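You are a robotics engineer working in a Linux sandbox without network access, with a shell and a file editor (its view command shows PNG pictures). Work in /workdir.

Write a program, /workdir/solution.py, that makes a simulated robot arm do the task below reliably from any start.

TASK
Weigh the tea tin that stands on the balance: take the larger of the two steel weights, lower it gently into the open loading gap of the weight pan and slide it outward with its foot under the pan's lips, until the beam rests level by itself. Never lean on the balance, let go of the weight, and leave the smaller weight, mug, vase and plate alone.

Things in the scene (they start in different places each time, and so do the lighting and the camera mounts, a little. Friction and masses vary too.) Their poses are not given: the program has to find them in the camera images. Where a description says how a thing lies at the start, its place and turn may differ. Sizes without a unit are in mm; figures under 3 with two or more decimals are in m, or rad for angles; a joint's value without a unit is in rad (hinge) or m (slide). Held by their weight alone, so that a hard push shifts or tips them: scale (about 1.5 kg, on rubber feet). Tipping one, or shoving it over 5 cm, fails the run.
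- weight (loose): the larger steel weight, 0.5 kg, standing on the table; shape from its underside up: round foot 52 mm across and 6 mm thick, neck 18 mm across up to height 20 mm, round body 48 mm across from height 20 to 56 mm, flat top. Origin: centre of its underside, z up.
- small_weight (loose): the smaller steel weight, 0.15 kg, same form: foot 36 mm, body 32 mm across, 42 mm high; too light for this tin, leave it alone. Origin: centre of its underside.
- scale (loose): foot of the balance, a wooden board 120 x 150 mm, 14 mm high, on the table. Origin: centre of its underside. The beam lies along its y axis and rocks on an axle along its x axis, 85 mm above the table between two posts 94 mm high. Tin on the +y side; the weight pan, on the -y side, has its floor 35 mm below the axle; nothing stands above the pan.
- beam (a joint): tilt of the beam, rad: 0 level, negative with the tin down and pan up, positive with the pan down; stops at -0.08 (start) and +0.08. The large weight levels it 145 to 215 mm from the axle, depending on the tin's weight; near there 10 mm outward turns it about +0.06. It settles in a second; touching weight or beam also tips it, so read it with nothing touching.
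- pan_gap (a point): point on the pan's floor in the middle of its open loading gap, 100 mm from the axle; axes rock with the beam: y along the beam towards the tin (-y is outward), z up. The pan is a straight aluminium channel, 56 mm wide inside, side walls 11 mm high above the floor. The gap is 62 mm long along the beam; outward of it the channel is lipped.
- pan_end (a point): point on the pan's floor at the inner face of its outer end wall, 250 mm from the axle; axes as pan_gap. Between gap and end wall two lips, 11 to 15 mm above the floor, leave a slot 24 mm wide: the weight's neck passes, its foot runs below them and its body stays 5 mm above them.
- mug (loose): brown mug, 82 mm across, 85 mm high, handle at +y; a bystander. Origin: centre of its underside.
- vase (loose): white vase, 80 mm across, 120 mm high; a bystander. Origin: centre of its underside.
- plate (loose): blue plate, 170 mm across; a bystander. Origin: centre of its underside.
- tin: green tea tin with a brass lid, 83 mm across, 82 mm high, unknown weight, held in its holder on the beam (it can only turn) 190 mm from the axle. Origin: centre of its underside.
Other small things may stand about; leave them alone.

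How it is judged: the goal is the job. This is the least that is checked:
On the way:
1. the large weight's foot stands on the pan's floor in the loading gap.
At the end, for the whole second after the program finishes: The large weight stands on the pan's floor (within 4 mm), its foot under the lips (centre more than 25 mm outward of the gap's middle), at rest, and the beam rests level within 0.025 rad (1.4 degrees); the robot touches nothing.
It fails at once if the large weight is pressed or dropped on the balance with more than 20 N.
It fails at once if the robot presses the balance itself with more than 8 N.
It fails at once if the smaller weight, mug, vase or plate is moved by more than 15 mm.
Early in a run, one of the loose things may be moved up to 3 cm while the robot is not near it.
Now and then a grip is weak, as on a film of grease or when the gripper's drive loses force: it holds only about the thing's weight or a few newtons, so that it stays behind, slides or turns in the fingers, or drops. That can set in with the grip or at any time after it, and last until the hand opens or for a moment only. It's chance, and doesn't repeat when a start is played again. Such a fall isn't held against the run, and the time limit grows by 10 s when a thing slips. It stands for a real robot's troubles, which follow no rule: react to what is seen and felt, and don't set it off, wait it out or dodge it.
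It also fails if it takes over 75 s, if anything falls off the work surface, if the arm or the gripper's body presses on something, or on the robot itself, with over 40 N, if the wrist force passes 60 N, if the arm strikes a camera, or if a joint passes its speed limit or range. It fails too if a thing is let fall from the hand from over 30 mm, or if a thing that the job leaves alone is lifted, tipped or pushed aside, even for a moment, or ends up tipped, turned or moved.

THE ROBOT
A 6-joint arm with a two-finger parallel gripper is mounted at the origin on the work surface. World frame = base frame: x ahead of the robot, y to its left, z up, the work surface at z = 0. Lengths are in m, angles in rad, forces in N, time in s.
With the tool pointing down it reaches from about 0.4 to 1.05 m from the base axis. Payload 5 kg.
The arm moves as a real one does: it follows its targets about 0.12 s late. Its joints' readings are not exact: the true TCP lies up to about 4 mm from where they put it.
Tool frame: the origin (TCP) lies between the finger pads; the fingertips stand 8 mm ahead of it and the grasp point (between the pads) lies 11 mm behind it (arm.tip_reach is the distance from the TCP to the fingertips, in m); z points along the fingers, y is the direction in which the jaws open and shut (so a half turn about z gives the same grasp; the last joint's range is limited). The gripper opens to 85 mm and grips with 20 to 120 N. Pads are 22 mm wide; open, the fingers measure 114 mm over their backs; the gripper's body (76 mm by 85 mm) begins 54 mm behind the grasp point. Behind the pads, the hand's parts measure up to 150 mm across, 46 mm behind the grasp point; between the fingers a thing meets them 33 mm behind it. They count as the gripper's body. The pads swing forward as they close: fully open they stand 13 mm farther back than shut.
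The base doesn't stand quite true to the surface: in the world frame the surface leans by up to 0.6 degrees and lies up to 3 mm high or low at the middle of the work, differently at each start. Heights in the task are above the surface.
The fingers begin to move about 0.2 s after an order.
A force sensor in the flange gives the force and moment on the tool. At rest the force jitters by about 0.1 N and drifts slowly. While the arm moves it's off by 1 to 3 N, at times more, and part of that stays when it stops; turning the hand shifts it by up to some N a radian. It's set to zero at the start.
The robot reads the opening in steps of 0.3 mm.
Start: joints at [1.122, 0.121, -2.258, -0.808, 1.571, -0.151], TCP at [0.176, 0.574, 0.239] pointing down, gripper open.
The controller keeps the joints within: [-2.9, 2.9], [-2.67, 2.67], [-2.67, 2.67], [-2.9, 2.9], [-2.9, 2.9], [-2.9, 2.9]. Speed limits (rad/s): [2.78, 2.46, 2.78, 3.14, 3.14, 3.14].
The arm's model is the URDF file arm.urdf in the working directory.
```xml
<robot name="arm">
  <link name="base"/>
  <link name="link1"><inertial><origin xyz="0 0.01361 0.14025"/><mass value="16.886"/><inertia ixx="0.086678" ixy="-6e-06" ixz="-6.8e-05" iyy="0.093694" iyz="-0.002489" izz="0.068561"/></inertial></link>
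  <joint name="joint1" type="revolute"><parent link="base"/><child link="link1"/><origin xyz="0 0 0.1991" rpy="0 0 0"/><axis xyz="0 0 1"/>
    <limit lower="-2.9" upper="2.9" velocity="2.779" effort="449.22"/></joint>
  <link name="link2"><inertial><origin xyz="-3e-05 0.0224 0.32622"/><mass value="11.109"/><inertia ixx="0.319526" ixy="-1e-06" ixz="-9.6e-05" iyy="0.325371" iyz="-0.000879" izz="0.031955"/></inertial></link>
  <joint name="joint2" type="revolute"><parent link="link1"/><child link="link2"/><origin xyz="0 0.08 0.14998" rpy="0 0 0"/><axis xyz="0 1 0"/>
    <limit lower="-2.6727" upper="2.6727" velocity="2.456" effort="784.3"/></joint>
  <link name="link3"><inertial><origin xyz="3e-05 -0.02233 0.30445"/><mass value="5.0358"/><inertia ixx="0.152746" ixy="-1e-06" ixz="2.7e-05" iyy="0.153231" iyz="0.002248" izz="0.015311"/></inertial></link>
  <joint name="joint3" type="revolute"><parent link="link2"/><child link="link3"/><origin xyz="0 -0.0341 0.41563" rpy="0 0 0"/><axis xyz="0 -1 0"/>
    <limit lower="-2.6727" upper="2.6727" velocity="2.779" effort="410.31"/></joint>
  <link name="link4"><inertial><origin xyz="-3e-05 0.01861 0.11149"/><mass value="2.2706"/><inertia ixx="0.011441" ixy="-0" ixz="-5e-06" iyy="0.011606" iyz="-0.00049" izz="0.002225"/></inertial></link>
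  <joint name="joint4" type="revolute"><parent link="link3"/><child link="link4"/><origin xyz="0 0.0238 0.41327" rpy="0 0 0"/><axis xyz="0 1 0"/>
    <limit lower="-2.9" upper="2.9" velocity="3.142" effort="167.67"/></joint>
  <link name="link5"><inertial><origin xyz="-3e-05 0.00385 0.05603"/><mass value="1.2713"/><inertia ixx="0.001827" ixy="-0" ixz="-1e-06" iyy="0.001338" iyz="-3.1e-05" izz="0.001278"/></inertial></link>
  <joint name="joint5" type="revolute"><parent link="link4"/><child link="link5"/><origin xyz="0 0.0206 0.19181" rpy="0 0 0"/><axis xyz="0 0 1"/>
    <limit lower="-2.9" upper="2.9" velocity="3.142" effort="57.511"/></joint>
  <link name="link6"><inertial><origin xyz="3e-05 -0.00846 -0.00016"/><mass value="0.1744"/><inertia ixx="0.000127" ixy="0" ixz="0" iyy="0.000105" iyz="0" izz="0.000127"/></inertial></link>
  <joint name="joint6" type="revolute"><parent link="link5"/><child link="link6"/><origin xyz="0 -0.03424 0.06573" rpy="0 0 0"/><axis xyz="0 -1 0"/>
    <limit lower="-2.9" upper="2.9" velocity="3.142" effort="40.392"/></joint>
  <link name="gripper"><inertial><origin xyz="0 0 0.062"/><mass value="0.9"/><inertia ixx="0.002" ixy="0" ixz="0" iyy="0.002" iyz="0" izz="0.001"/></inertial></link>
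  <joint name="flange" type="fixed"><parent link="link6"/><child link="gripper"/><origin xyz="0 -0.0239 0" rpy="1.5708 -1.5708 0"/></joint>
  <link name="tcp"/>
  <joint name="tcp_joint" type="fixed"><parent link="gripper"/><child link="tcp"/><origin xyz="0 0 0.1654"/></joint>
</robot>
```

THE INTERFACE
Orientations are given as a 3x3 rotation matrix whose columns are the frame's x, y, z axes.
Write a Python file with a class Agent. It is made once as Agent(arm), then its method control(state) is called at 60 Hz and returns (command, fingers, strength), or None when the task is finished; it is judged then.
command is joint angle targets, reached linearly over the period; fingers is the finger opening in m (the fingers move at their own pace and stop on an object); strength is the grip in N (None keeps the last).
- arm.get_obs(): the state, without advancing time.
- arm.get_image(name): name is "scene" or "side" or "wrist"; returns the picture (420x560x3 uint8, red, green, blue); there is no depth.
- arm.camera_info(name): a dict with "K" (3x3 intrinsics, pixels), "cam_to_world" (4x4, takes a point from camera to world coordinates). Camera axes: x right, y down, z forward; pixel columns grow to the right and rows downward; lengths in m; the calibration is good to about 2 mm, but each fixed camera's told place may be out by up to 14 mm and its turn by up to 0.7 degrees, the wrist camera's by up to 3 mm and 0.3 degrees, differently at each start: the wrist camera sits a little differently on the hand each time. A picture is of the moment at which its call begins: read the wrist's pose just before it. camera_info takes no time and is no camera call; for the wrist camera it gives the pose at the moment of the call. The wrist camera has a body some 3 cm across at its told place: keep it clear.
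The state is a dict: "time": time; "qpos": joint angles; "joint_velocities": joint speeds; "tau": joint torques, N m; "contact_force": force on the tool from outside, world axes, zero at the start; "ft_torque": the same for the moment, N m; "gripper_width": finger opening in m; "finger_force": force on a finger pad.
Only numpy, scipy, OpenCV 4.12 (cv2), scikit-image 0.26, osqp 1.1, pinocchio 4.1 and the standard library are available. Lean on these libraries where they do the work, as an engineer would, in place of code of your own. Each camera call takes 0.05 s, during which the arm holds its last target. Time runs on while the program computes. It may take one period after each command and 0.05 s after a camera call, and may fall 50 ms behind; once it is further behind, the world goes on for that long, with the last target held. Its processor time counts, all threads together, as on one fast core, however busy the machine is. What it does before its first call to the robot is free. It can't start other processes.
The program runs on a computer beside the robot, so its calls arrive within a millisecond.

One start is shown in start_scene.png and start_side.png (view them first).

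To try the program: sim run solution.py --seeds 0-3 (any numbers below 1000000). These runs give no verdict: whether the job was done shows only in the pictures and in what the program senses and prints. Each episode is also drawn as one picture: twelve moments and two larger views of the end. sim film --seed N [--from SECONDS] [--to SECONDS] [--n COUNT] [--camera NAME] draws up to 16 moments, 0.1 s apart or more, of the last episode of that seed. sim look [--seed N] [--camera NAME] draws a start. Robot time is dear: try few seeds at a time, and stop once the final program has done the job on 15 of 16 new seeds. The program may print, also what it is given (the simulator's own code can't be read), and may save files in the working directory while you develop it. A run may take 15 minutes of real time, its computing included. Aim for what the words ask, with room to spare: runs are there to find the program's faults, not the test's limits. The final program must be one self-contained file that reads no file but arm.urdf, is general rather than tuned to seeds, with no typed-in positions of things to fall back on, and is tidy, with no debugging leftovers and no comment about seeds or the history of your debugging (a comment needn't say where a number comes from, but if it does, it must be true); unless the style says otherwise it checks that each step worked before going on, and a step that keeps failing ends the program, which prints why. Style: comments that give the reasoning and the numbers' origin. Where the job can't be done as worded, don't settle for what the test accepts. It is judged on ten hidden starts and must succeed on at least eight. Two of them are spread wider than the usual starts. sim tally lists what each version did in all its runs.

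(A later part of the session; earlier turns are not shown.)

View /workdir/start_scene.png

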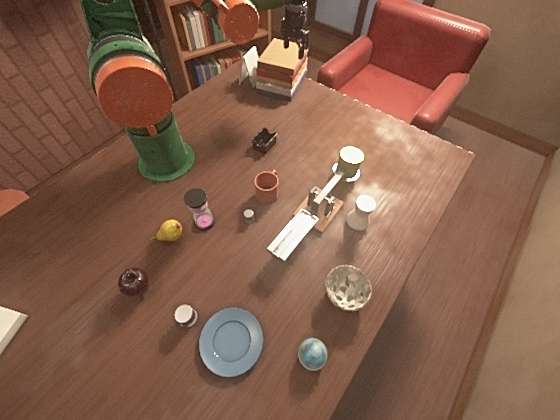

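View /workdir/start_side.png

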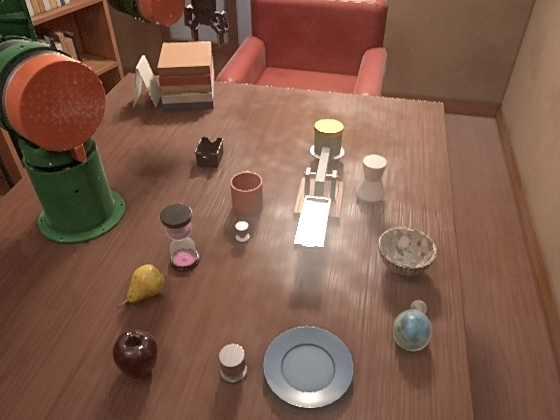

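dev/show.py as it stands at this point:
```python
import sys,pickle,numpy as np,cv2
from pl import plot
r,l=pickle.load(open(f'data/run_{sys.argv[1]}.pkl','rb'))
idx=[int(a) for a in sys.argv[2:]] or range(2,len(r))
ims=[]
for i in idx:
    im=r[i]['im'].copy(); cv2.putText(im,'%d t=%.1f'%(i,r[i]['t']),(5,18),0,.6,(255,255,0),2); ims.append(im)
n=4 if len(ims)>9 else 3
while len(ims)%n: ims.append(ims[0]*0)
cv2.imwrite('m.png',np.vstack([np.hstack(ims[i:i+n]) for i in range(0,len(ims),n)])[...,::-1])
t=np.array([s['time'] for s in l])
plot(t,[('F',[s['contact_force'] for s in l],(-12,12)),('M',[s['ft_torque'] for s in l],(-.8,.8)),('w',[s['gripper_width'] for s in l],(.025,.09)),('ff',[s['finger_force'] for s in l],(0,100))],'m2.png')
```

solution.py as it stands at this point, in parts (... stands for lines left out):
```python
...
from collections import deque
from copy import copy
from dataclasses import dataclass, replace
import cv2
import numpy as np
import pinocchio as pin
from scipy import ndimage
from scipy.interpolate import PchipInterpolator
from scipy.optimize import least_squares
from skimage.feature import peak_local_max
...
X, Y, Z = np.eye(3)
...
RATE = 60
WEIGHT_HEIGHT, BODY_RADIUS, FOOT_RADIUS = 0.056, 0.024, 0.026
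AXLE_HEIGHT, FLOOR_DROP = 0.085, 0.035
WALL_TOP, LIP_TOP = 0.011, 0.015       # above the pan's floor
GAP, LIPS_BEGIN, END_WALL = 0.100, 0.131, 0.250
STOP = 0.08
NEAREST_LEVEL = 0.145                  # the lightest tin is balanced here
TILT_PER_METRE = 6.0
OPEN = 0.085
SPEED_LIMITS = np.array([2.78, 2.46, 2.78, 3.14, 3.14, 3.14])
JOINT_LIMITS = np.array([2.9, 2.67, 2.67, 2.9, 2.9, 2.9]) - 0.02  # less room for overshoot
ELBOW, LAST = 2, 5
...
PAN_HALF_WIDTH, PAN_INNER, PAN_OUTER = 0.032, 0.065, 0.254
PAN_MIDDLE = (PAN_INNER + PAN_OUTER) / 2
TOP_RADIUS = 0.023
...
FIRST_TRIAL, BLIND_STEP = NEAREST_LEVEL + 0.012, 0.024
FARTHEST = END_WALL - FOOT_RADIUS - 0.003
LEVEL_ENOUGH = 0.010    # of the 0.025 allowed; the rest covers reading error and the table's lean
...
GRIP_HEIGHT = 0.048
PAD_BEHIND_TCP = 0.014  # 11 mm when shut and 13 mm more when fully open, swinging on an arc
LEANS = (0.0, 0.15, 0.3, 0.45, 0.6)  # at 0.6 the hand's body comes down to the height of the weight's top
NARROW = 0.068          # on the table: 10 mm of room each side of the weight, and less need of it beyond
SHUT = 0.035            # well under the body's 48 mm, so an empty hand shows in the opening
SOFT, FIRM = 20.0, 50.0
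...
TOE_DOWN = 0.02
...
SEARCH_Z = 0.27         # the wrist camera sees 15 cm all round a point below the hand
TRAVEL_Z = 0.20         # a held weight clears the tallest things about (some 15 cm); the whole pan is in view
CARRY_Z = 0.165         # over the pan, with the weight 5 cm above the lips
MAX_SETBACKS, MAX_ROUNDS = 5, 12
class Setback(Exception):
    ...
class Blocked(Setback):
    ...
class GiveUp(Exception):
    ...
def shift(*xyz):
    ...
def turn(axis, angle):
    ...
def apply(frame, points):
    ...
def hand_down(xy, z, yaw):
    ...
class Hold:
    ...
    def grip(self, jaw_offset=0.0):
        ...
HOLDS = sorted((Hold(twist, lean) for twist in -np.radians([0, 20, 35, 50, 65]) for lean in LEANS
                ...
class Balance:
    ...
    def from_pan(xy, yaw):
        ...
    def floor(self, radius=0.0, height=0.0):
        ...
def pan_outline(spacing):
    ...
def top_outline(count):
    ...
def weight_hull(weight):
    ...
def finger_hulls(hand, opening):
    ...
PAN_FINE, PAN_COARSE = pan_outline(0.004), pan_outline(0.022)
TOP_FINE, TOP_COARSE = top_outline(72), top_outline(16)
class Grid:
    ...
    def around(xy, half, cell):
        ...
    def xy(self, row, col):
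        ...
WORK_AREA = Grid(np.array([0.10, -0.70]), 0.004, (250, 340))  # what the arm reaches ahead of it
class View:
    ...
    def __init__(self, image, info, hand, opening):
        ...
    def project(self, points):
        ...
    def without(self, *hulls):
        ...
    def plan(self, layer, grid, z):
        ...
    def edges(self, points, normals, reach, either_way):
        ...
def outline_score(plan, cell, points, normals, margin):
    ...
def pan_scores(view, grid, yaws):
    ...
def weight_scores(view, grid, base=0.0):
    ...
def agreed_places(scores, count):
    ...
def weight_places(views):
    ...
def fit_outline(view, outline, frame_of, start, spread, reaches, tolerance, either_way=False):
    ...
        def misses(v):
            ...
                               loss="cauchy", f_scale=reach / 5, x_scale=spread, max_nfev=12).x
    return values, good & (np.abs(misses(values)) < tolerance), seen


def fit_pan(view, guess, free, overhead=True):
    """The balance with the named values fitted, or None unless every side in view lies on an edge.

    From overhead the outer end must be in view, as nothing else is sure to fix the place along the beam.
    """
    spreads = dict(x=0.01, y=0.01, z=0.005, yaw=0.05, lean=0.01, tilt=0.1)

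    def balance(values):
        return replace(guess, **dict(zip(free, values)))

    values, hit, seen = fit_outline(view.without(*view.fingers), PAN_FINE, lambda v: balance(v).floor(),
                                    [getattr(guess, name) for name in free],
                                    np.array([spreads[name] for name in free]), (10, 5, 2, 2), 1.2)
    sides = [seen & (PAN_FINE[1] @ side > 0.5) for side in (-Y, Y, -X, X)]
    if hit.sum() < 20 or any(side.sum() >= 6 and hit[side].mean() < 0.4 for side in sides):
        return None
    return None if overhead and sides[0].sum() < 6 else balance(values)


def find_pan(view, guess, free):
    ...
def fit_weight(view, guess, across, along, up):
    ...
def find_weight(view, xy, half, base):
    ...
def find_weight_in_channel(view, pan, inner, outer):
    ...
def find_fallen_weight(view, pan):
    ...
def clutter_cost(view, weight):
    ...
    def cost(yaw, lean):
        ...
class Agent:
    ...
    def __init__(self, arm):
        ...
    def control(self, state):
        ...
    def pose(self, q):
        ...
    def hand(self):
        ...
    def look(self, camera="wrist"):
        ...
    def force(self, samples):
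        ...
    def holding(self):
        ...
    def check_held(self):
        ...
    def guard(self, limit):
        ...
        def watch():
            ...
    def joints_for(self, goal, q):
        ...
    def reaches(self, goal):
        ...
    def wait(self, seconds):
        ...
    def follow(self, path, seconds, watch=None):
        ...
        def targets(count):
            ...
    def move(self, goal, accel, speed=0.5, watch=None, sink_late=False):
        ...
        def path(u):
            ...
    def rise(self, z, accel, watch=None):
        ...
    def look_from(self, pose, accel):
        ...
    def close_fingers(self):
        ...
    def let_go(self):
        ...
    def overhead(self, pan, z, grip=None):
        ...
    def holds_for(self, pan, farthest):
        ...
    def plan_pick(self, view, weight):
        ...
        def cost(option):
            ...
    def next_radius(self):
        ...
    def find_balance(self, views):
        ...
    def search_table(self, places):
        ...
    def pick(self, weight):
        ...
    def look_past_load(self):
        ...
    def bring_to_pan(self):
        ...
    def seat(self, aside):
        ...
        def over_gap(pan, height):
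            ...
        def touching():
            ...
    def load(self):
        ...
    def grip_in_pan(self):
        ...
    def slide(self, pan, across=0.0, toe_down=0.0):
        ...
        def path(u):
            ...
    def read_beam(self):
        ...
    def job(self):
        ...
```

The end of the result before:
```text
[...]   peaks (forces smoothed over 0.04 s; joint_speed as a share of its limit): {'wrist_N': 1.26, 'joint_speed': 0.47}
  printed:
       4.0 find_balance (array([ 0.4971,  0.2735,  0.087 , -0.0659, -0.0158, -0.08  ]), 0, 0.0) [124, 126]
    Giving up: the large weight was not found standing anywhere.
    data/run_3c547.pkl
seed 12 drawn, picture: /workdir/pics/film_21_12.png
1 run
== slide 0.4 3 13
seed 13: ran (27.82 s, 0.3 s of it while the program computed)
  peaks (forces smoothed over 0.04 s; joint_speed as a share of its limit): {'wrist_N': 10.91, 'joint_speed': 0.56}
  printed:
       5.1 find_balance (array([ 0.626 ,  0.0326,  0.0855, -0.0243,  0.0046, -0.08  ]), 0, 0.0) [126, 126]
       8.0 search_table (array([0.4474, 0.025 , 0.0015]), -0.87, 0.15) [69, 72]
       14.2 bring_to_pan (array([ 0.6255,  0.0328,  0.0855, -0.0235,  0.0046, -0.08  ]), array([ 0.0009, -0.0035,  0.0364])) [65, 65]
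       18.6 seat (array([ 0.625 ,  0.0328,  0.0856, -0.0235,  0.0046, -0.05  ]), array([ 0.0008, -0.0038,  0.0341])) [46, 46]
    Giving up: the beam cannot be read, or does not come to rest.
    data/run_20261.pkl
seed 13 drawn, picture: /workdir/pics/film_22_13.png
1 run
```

```bash
cd /workdir; python3 dev/show.py 214aa; mv m.png ma.png; python3 dev/show.py 3c547 0 1 4 5 6 7; mv m.png mb.png; python3 dev/show.py 20261 3 6 7 8 9 12
```

View /workdir/ma.png

View /workdir/mb.png

View /workdir/m.png

View /workdir/m2.png

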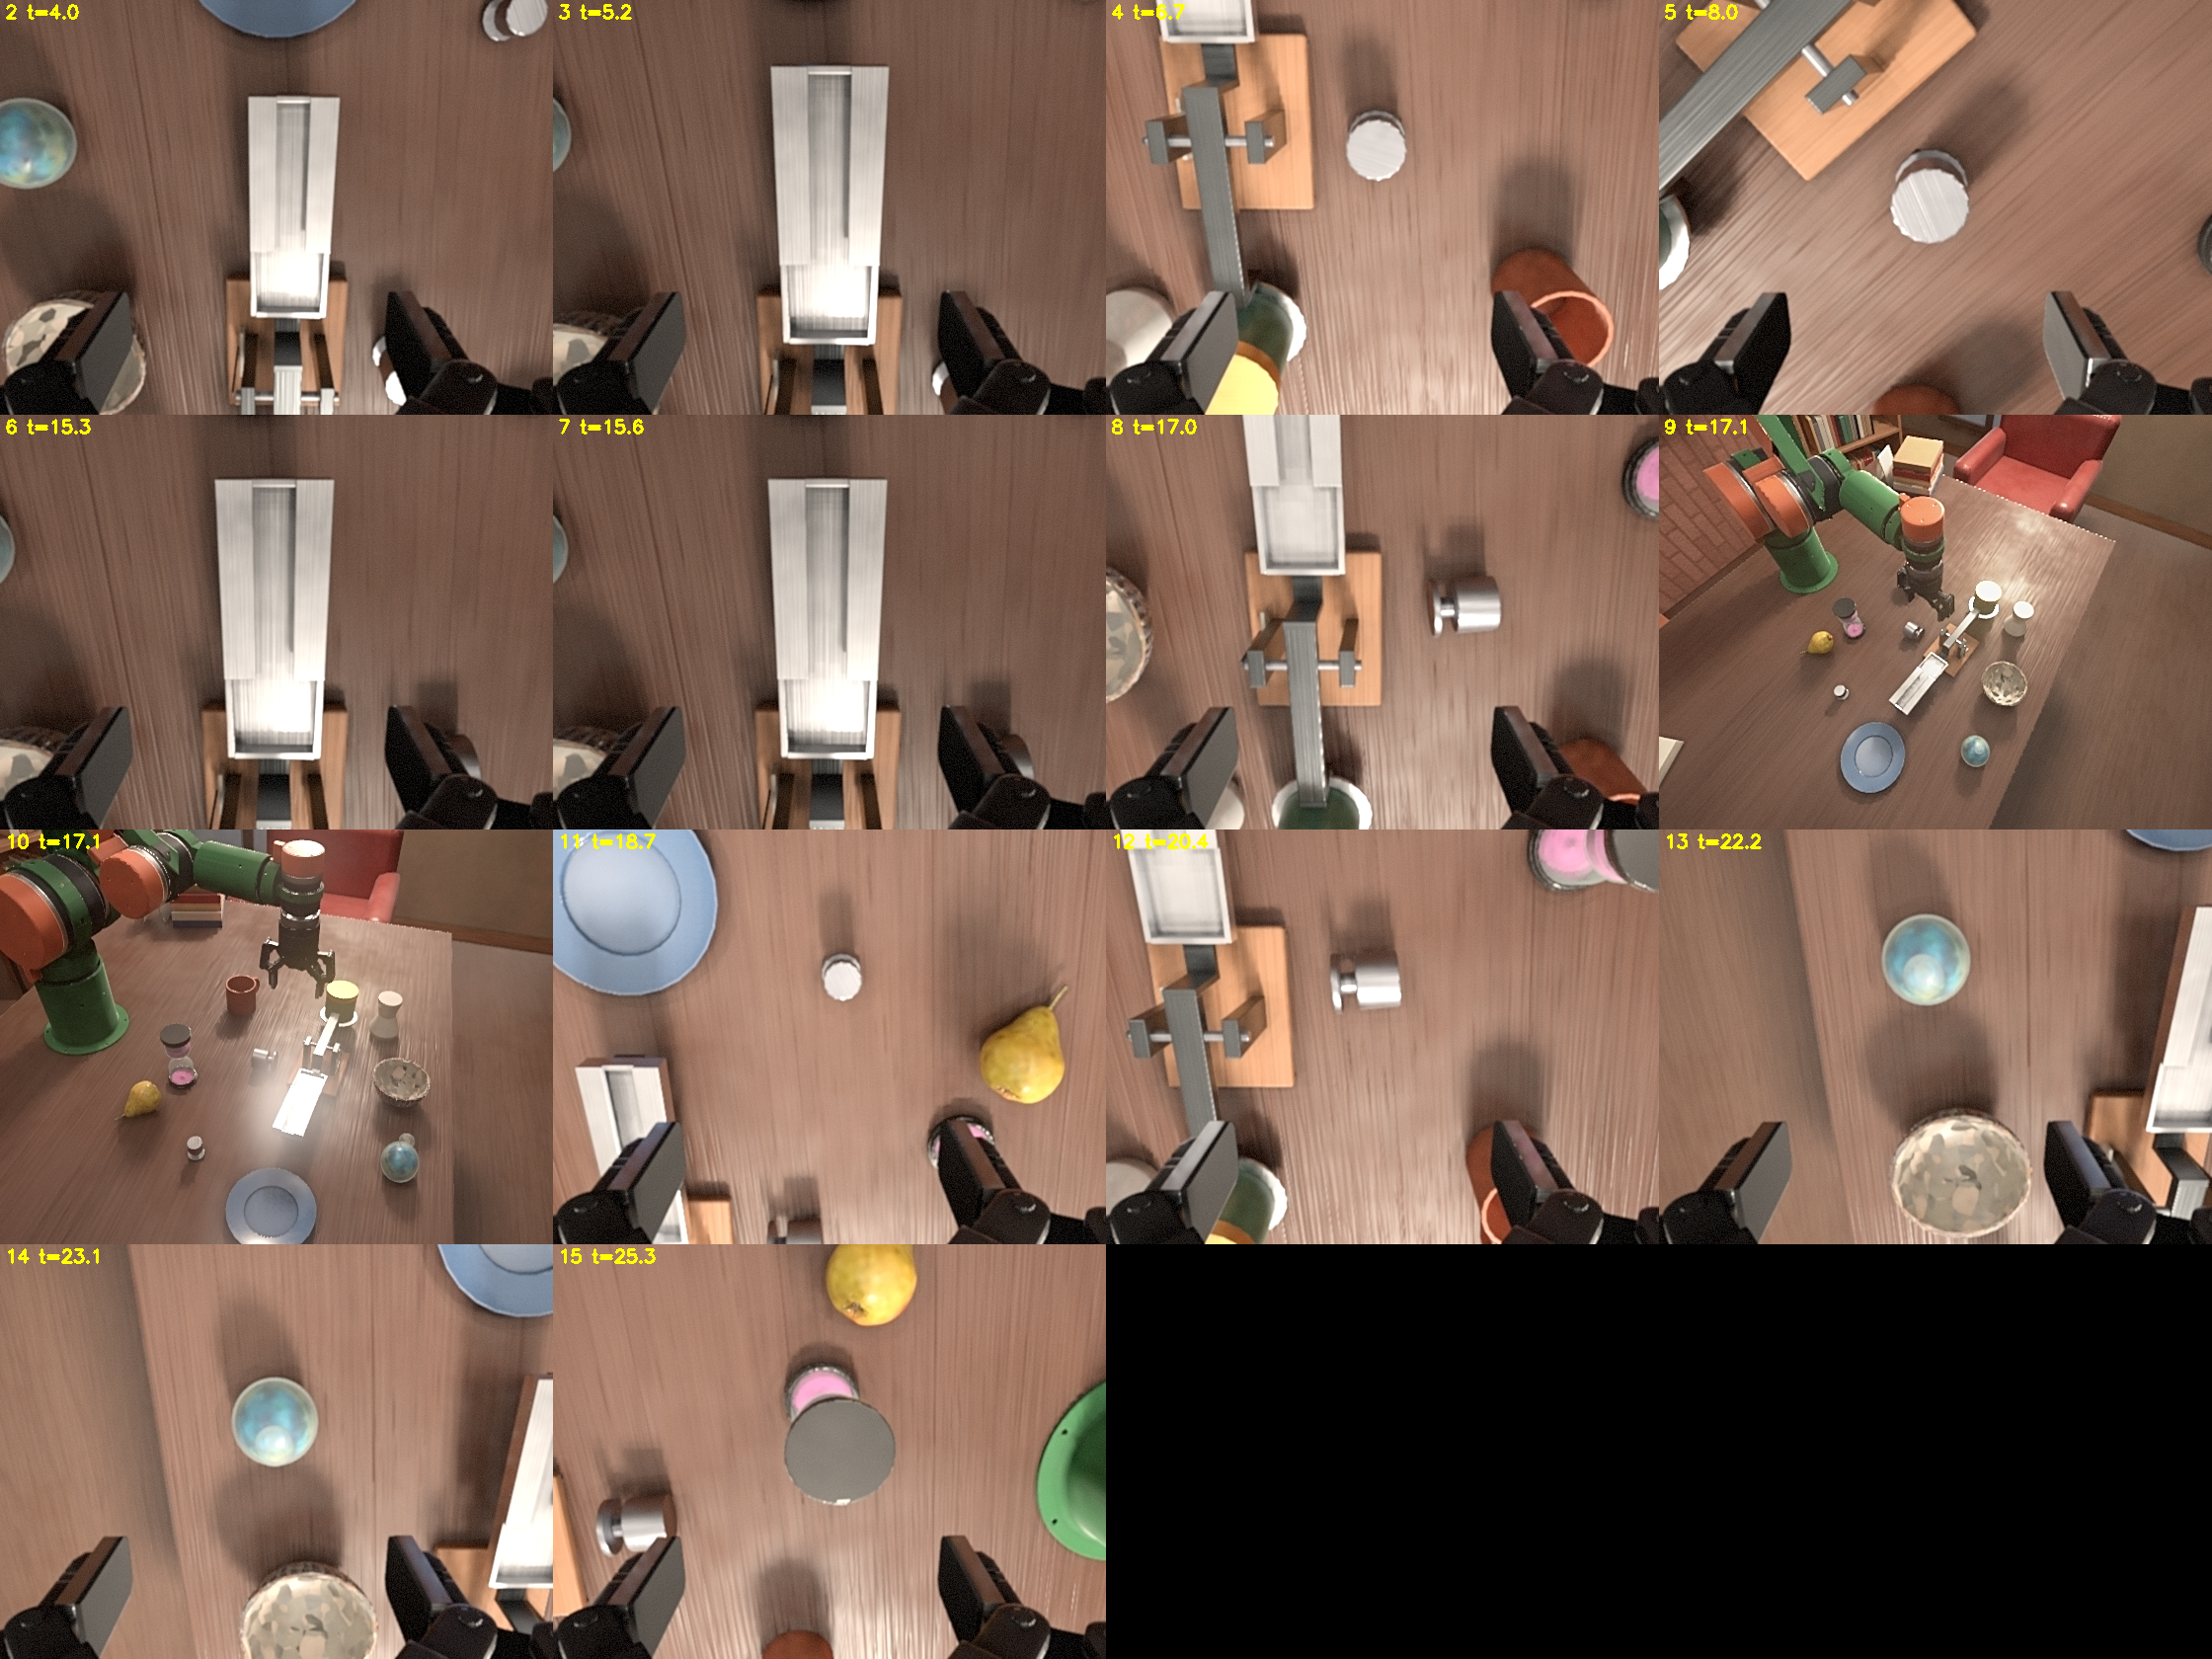

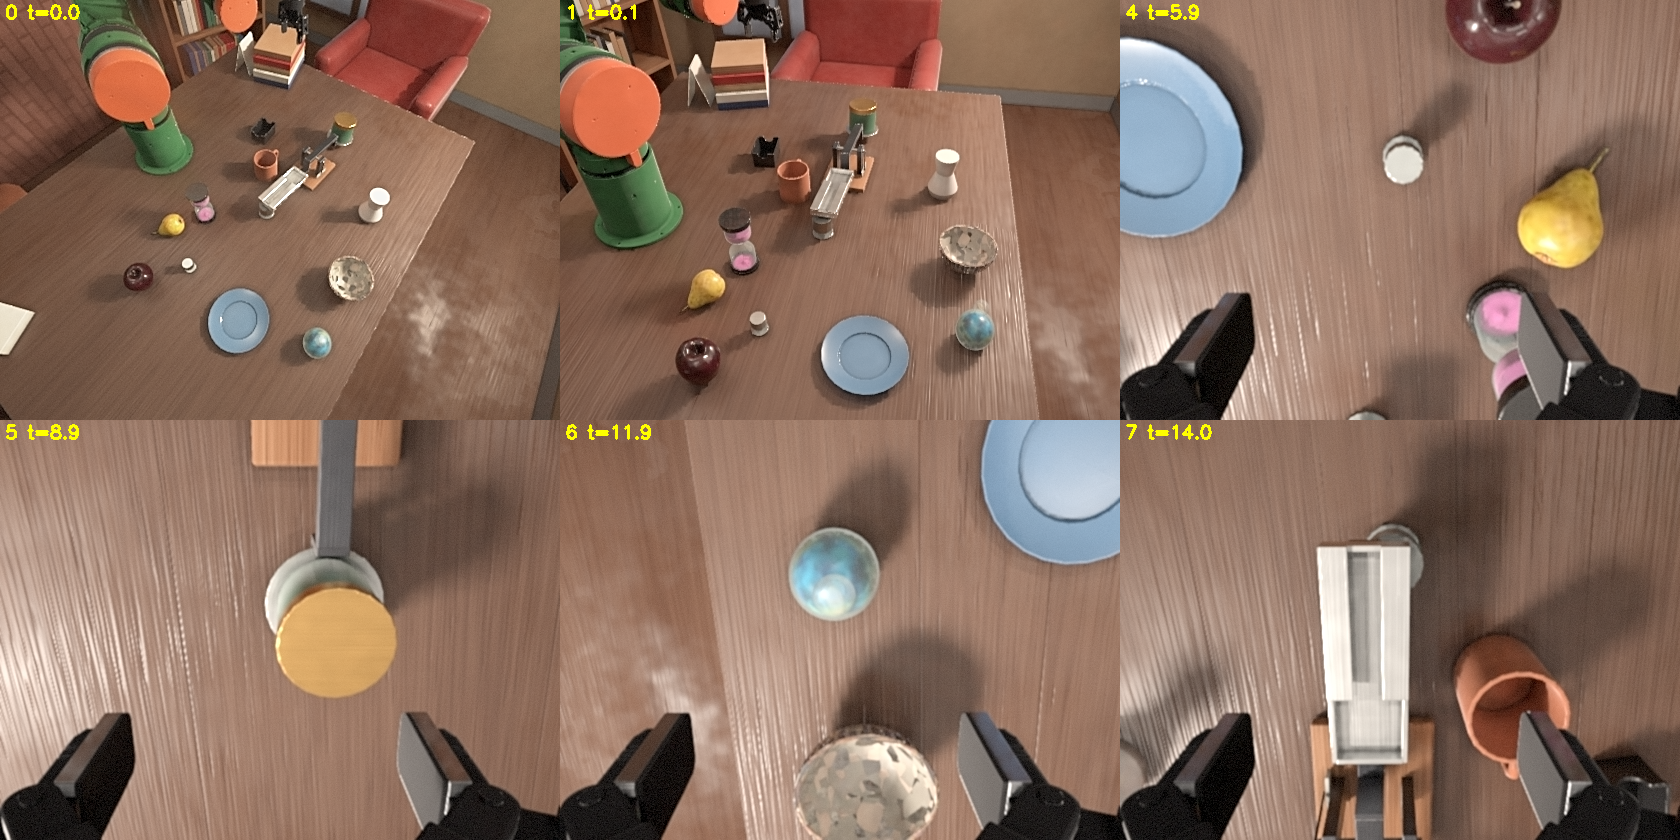

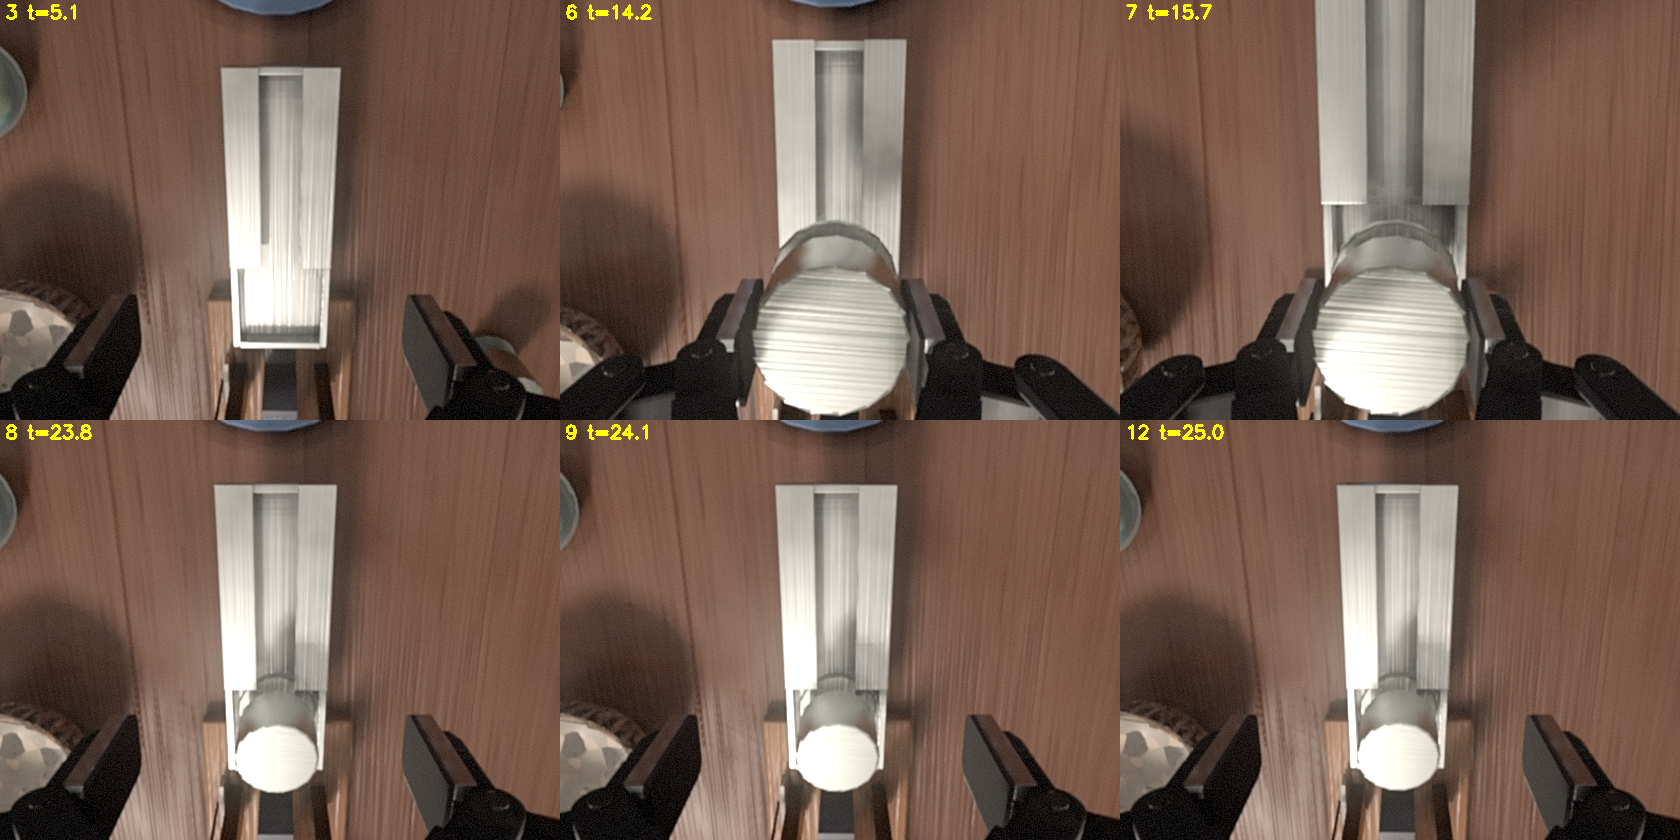

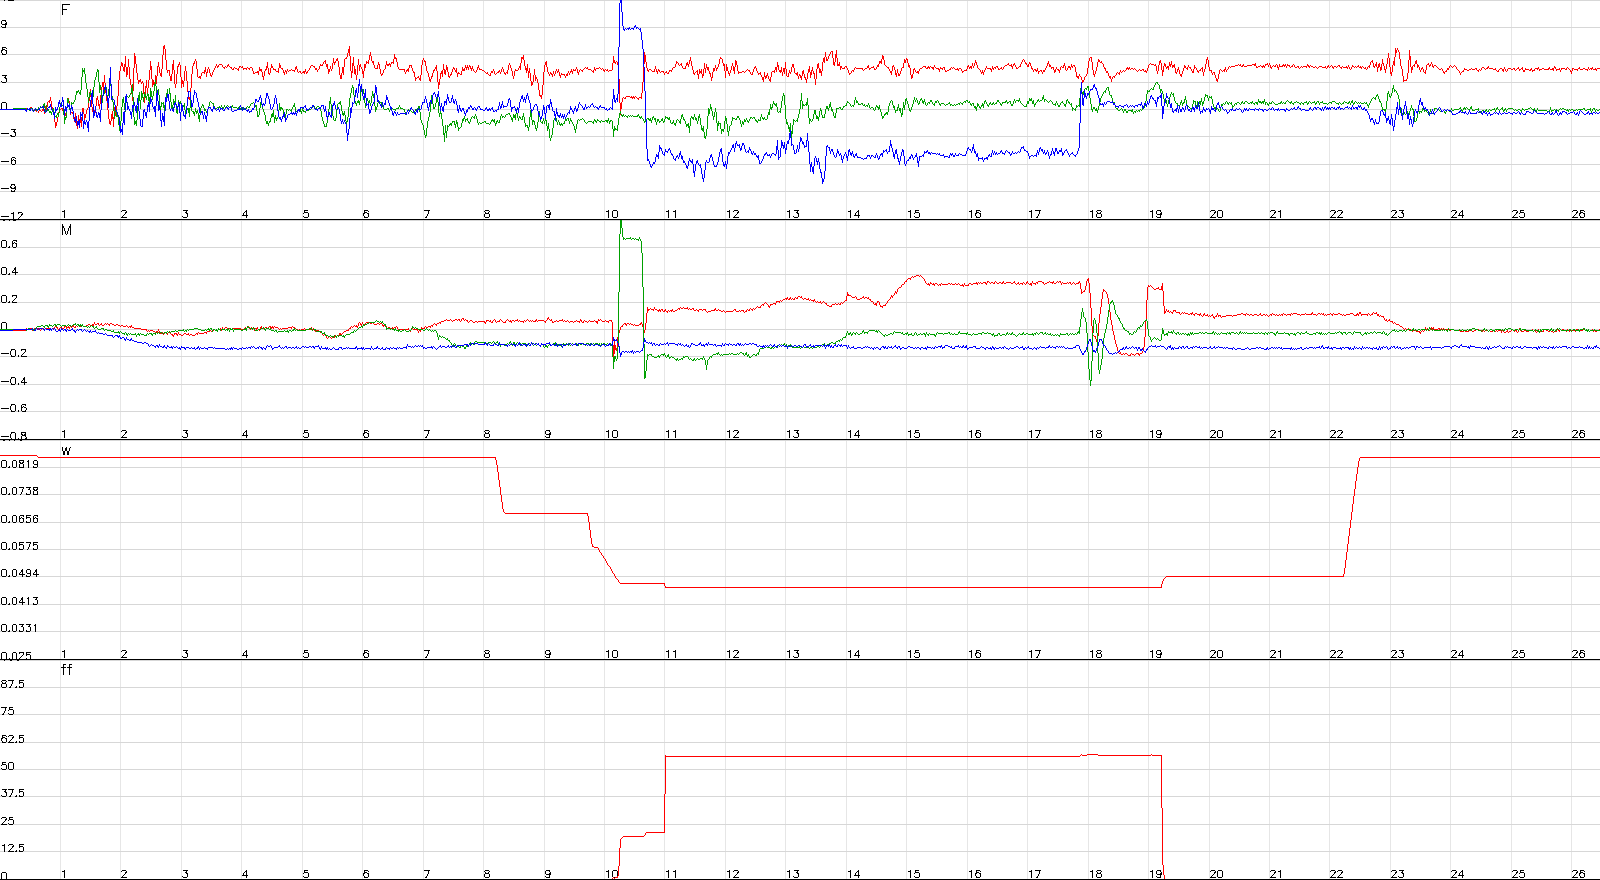

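```bash
cd /workdir; rm -f looks.txt; for s in $(seq 14 77); do echo $s $(sim look --seed $s | cut -d' ' -f2) >> looks.txt; done; python3 -c "
import cv2,numpy as np
T=[]
for l in open('looks.txt'):
    s,p=l.split(); im=cv2.imread(p)[100:360,140:400].copy(); cv2.putText(im,s,(3,16),0,.6,(0,255,255),2); T.append(im)
cv2.imwrite('m.png',np.vstack([np.hstack(T[i:i+8]) for i in range(0,64,8)]))
import pickle
r,_=pickle.load(open('data/run_3c547.pkl','rb'))
cv2.imwrite('m2.png',np.hstack([cv2.resize(r[1]['im'][150:260,220:330],(660,660),interpolation=cv2.INTER_CUBIC),cv2.resize(r[3]['im'][0:220,170:390],(660,660),interpolation=cv2.INTER_CUBIC),cv2.resize(r[2]['im'][0:220,170:390],(660,660),interpolation=cv2.INTER_CUBIC)])[...,::-1])"
```

View /workdir/m.png

View /workdir/m2.png

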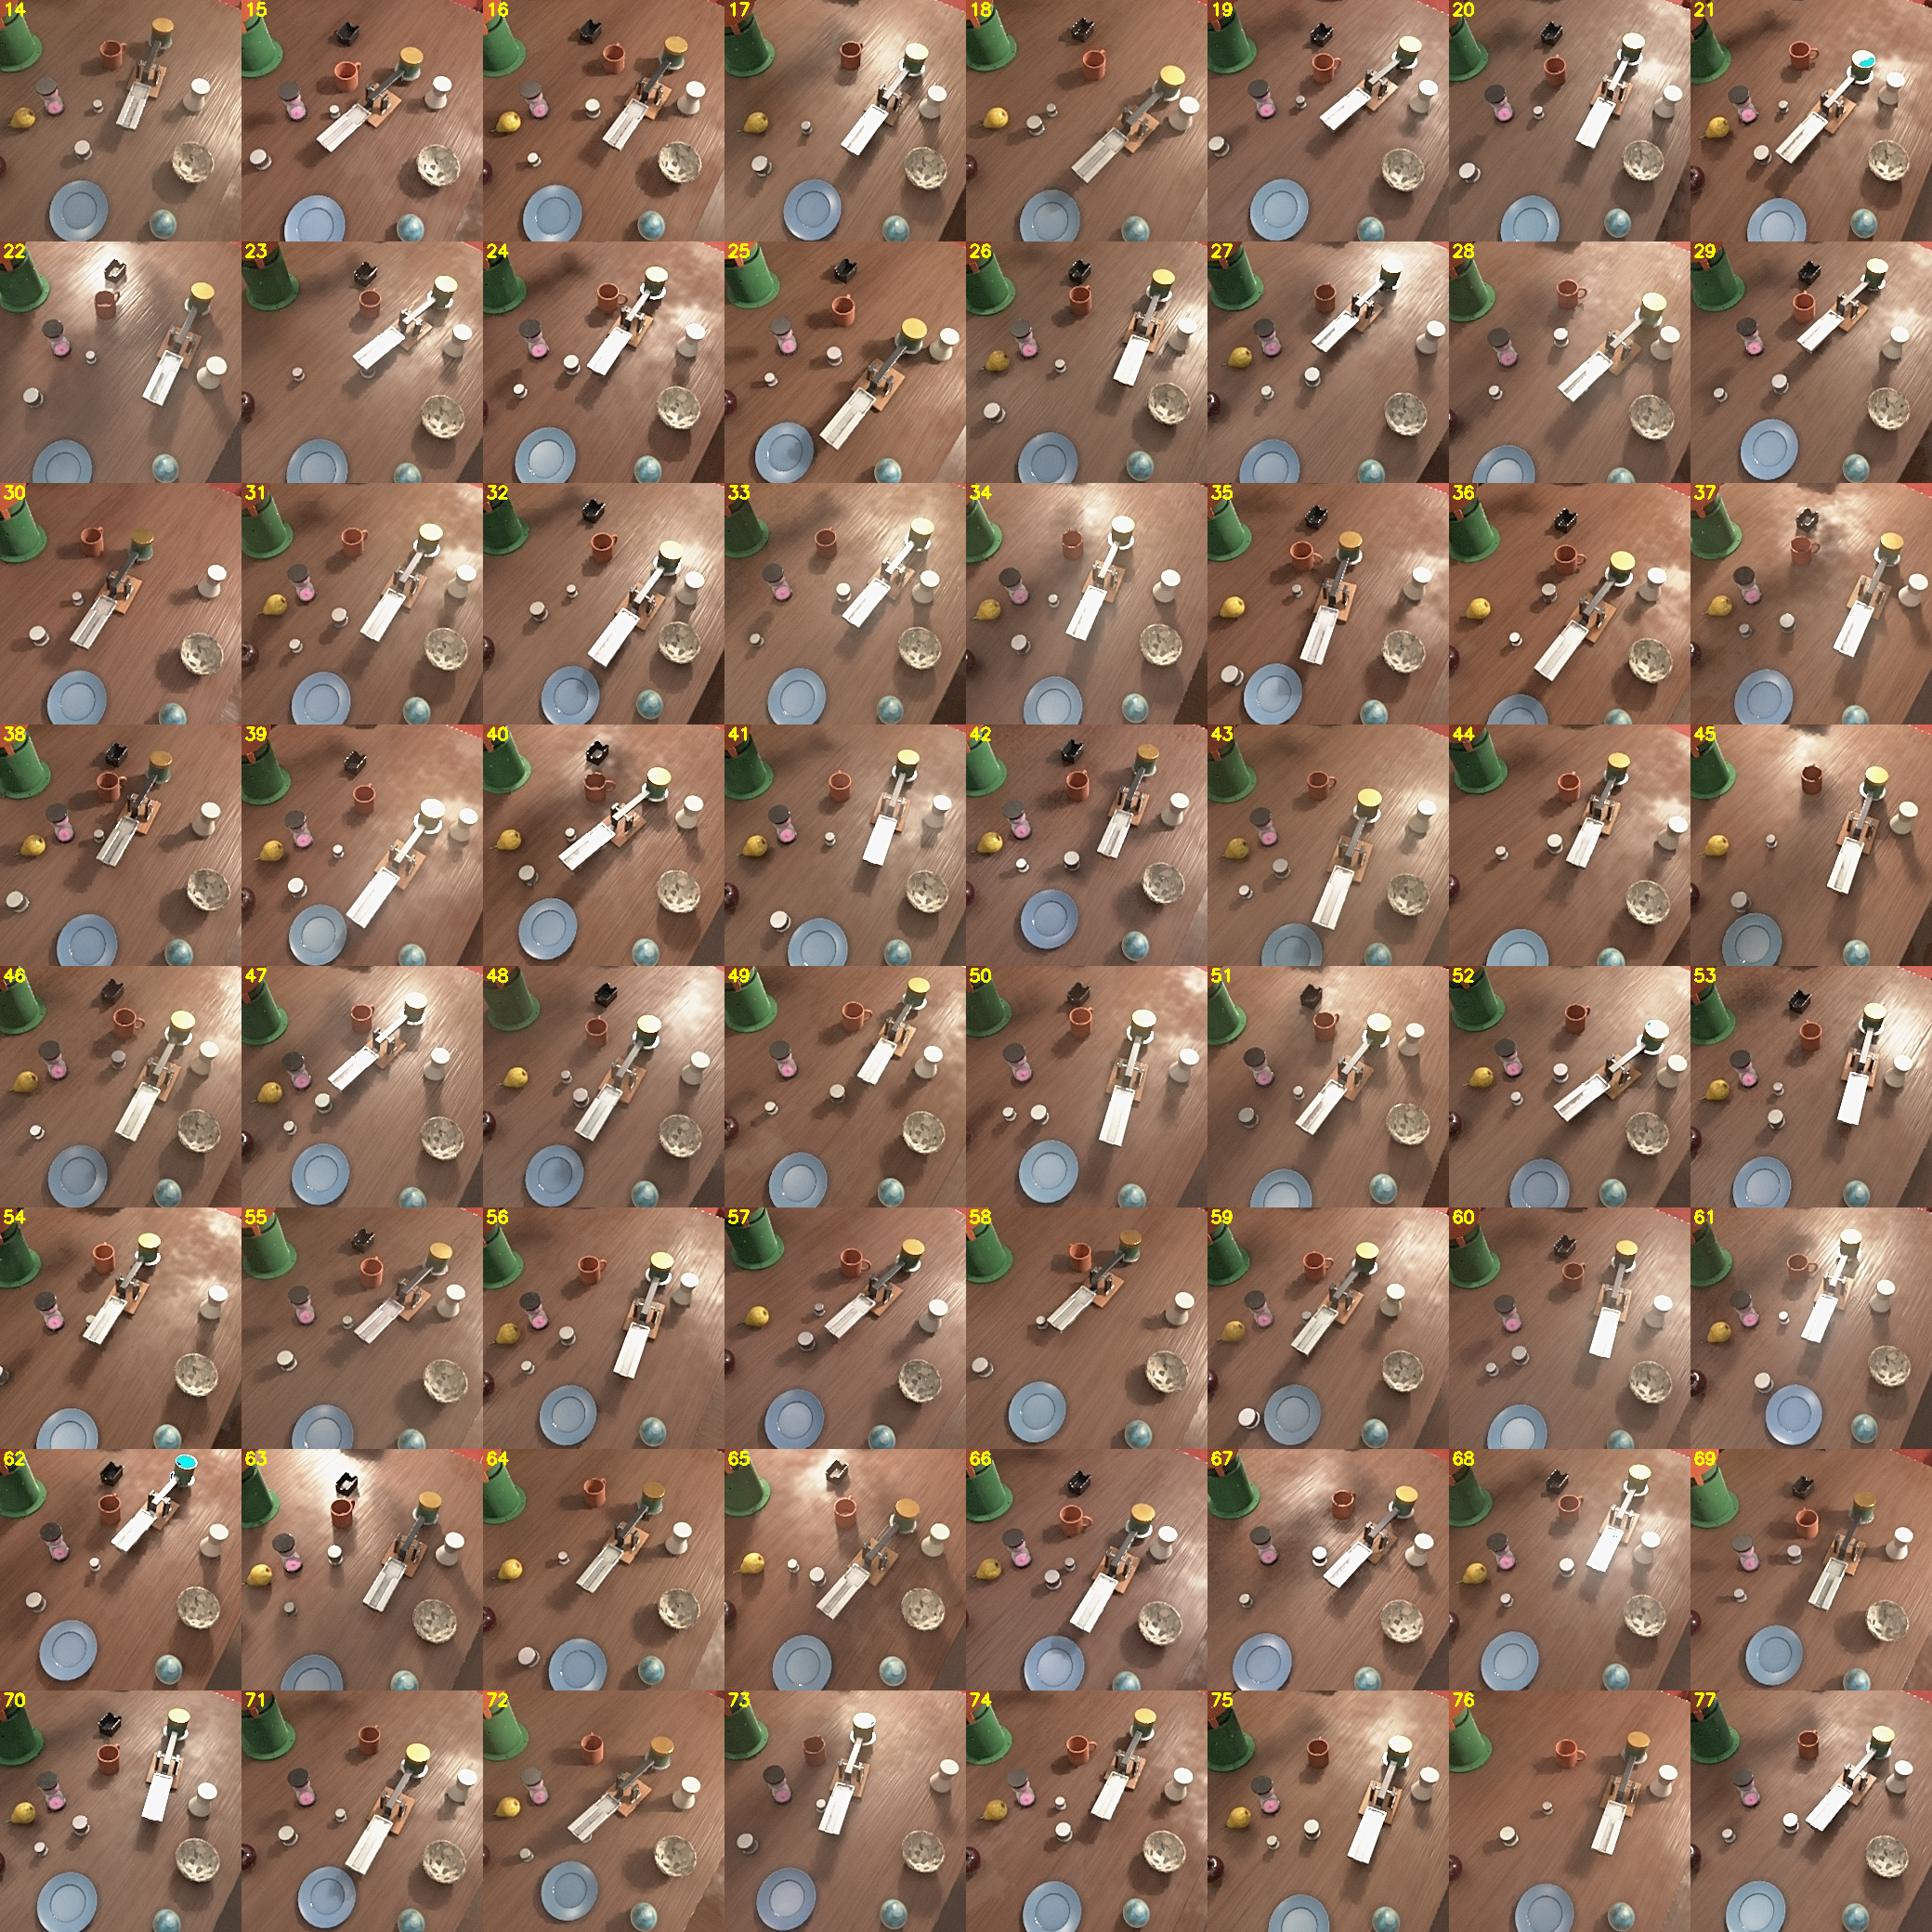

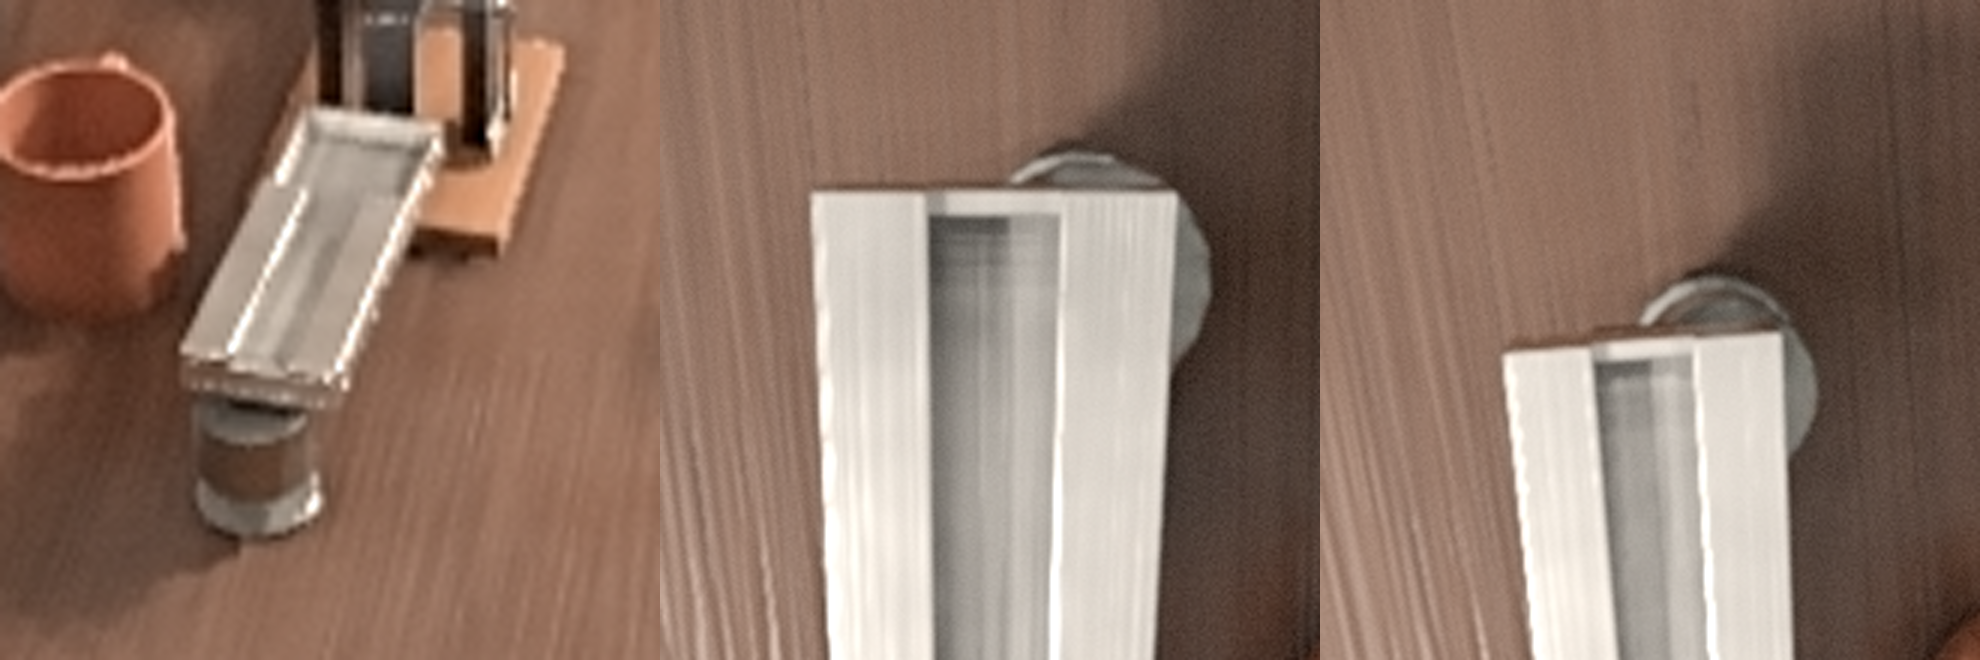

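```bash
cd /workdir; cat dev/ed.py - > dev/edit7.py <<'E'
rep('''    From overhead the outer end must be in view, as nothing else is sure to fix the place along the beam.''','''    The inner end is excused, since a weight in the gap hides it. From overhead the outer end must therefore
    be in view, to fix the place along the beam.''')
rep('(-Y, Y, -X, X)','(-Y, -X, X)')
save()
E
python3 dev/edit7.py; cat solution.py dev/tail.py > dev/rec.py; sim run dev/rec.py --seeds 35,54,59 | cut -c1-170
cat solution.py dev/tail.py - > dev/f.py <<'E'
def _job(self):
    views = [self.look("scene"), self.look("side")]
    yield from self.find_balance(views)
    b=replace(self.balance,tilt=0,lean=0)
    for x,r in ((.06,.28),(-.06,.28)):
        yield from self.look_from(hand_down(b.floor(r).act(x*X),TRAVEL_Z,b.yaw-np.pi/2),1.0)
    yield from self.look_from(hand_down(b.floor(.22).act(.08*X),TRAVEL_Z,b.yaw),1.0)
    w=shift(*b.floor(.22).translation[:2],0)*turn(Z,b.yaw)
    yield from self.look_from(w*Hold(np.pi/2,-.7).grip()*shift(0,0,-.15),.6)
    yield from self.look_from(hand_down(b.floor(.3).translation,SEARCH_Z,b.yaw+np.pi/2),1.0)
    yield from self.look_from(w*Hold(np.pi,.9).grip()*shift(0,0,-.2),.6)
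_A.job=_job
E
sim run dev/f.py --seeds 12,23,48,72 | cut -c1-170
```

```text
seed 35: ran (43.49 s, 0.11 s of it while the program computed)
  peaks (forces smoothed over 0.04 s; joint_speed as a share of its limit): {'wrist_N': 7.68, 'joint_speed': 0.59}
  printed:
       5.0 find_balance (array([ 0.5154,  0.058 ,  0.0845,  0.3211,  0.0016, -0.08  ]), 0, 0.0) [126, 126]
       8.4 search_table (array([ 0.4356, -0.3617, -0.0006]), 1.4, 0.0) [71, 72]
       14.9 bring_to_pan (array([ 0.5142,  0.0581,  0.0845,  0.3241,  0.0016, -0.08  ]), array([-0.0003, -0.0021,  0.0375])) [60, 60]
       19.4 seat (array([ 0.5135,  0.0579,  0.0834,  0.3241,  0.0016, -0.05  ]), array([-0.0002, -0.0027,  0.0371])) [44, 44]
       23.5 read_beam [ 0.5151  0.0581  0.0845  0.3209  0.0016 -0.077 ] [125, 126]
    Weight 157.4 mm from the axle, beam at -0.0770 rad.
       26.3 grip_in_pan (array([ 0.5144,  0.058 ,  0.0835,  0.3209,  0.0016, -0.077 ]), -0.0005, 0.1569) [54, 72]
       29.9 read_beam [ 0.515   0.0581  0.0845  0.3213  0.0016 -0.0762] [126, 126]
    Weight 180.8 mm from the axle, beam at -0.0762 rad.
       32.6 grip_in_pan (array([ 0.5145,  0.058 ,  0.0835,  0.3213,  0.0016, -0.0762]), -0.0005, 0.1809) [53, 72]
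       36.2 read_beam [ 0.515   0.0581  0.0845  0.3214  0.0016 -0.0178] [124, 126]
    Weight 204.5 mm from the axle, beam at -0.0178 rad.
       39.0 grip_in_pan (array([ 0.5146,  0.0582,  0.0834,  0.3214,  0.0016, -0.0178]), 0.0, 0.2045) [50, 72]
       42.1 read_beam [ 0.515   0.0581  0.0845  0.3213  0.0016 -0.0013] [123, 126]
    Weight 207.4 mm from the axle, beam at -0.0013 rad.
    The beam rests level.
    data/run_6a329.pkl
seed 54: ran (43.76 s, 0.38 s of it while the program computed)
  peaks (forces smoothed over 0.04 s; joint_speed as a share of its limit): {'wrist_N': 9.79, 'joint_speed': 0.59}
  printed:
       4.6 find_balance (array([ 0.4663,  0.1195,  0.0833,  0.1333,  0.0045, -0.08  ]), 0, 0.0) [125, 126]
       8.1 search_table (array([ 0.3083, -0.3495,  0.0015]), -1.22, 0.15) [69, 72]
       15.0 bring_to_pan (array([ 0.4656,  0.1192,  0.0833,  0.1342,  0.0045, -0.08  ]), array([-0.0022, -0.0038,  0.04  ])) [64, 64]
       19.3 seat (array([ 0.465 ,  0.1191,  0.0839,  0.1342,  0.0045, -0.05  ]), array([-0.0024, -0.004 ,  0.0387])) [46, 46]
       23.5 read_beam [ 0.4662  0.1195  0.0833  0.1335  0.0045 -0.0798] [124, 126]
    Weight 157.0 mm from the axle, beam at -0.0798 rad.
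       26.2 grip_in_pan (array([ 0.4656,  0.1196,  0.083 ,  0.1335,  0.0045, -0.0798]), -0.0009, 0.1564) [55, 72]
       29.8 read_beam [ 0.4662  0.1195  0.0833  0.1338  0.0045 -0.0786] [125, 126]
    Weight 180.6 mm from the axle, beam at -0.0786 rad.
       32.6 grip_in_pan (array([ 0.4657,  0.1197,  0.0832,  0.1338,  0.0045, -0.0786]), -0.0, 0.1806) [51, 72]
       36.2 read_beam [ 0.4663  0.1194  0.0833  0.1332  0.0045 -0.0374] [124, 126]
    Weight 201.3 mm from the axle, beam at -0.0374 rad.
       39.0 grip_in_pan (array([ 0.466 ,  0.1201,  0.0828,  0.1332,  0.0045, -0.0374]), -0.0006, 0.2007) [53, 72]
       42.4 read_beam [ 0.4664  0.1194  0.0833  0.1327  0.0045 -0.0015] [126, 126]
    Weight 207.5 mm from the axle, beam at -0.0015 rad.
    The beam rests level.
    data/run_df89d.pkl
seed 59: ran (30.31 s, 0.33 s of it while the program computed)
  peaks (forces smoothed over 0.04 s; joint_speed as a share of its limit): {'wrist_N': 8.25, 'joint_speed': 0.53}
  printed:
       4.8 find_balance (array([ 0.5362,  0.1112,  0.0862,  0.035 , -0.0007, -0.08  ]), 0, 0.0) [125, 126]
       7.8 search_table (array([ 0.5089, -0.381 ,  0.0072]), -0.87, 0.0) [72, 72]
       14.4 bring_to_pan (array([ 0.5359,  0.111 ,  0.0862,  0.0348, -0.0007, -0.08  ]), array([-0.0012, -0.002 ,  0.0398])) [61, 61]
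       18.9 seat (array([ 0.5352,  0.111 ,  0.0856,  0.0348, -0.0007, -0.05  ]), array([-0.0013, -0.0026,  0.0389])) [44, 44]
       23.0 read_beam [ 0.5362  0.111   0.0862  0.035  -0.0007  0.0263] [126, 126]
    Weight 158.4 mm from the axle, beam at +0.0263 rad.
       25.8 grip_in_pan (array([ 0.5355,  0.1109,  0.0852,  0.035 , -0.0007,  0.0263]), -0.001, 0.1579) [54, 72]
       29.0 read_beam [ 0.5361  0.111   0.0862  0.0354 -0.0007  0.0026] [126, 126]
    Weight 154.0 mm from the axle, beam at +0.0026 rad.
    The beam rests level.
    data/run_dac68.pkl
seed 35 drawn, picture: /workdir/pics/film_25_35.png
seed 54 drawn, picture: /workdir/pics/film_25_54.png
seed 59 drawn, picture: /workdir/pics/film_25_59.png
3 run
seed 12: ran (14.64 s, 0.33 s of it while the program computed)
  peaks (forces smoothed over 0.04 s; joint_speed as a share of its limit): {'wrist_N': 2.12, 'joint_speed': 0.59}
  printed:
       4.2 find_balance (array([ 0.4971,  0.2735,  0.087 , -0.0657, -0.0161, -0.08  ]), 0, 0.0) [125, 126]
    data/run_3c547.pkl
seed 23: ran (14.86 s, 0.31 s of it while the program computed)
  peaks (forces smoothed over 0.04 s; joint_speed as a share of its limit): {'wrist_N': 1.22, 'joint_speed': 0.59}
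  printed:
       4.4 find_balance (array([ 0.5457,  0.2037,  0.0902, -0.0978, -0.0021, -0.08  ]), 0, 0.0) [126, 126]
    data/run_7067a.pkl
seed 48: ran (15.44 s, 0.14 s of it while the program computed)
  peaks (forces smoothed over 0.04 s; joint_speed as a share of its limit): {'wrist_N': 1.28, 'joint_speed': 0.59}
  printed:
       4.9 find_balance (array([ 0.5564,  0.0401,  0.0815,  0.1926, -0.0038, -0.08  ]), 0, 0.0) [126, 126]
    data/run_62b20.pkl
seed 72: ran (15.41 s, 0.42 s of it while the program computed)
  peaks (forces smoothed over 0.04 s; joint_speed as a share of its limit): {'wrist_N': 1.2, 'joint_speed': 0.59}
  printed:
       4.9 find_balance (array([ 0.5592,  0.0981,  0.0855, -0.0948, -0.0136, -0.08  ]), 0, 0.0) [126, 126]
    data/run_bb5c3.pkl
seed 12 drawn, picture: /workdir/pics/film_29_12.png
seed 23 drawn, picture: /workdir/pics/film_29_23.png
seed 48 drawn, picture: /workdir/pics/film_29_48.png
seed 72 drawn, picture: /workdir/pics/film_29_72.png
4 run
```

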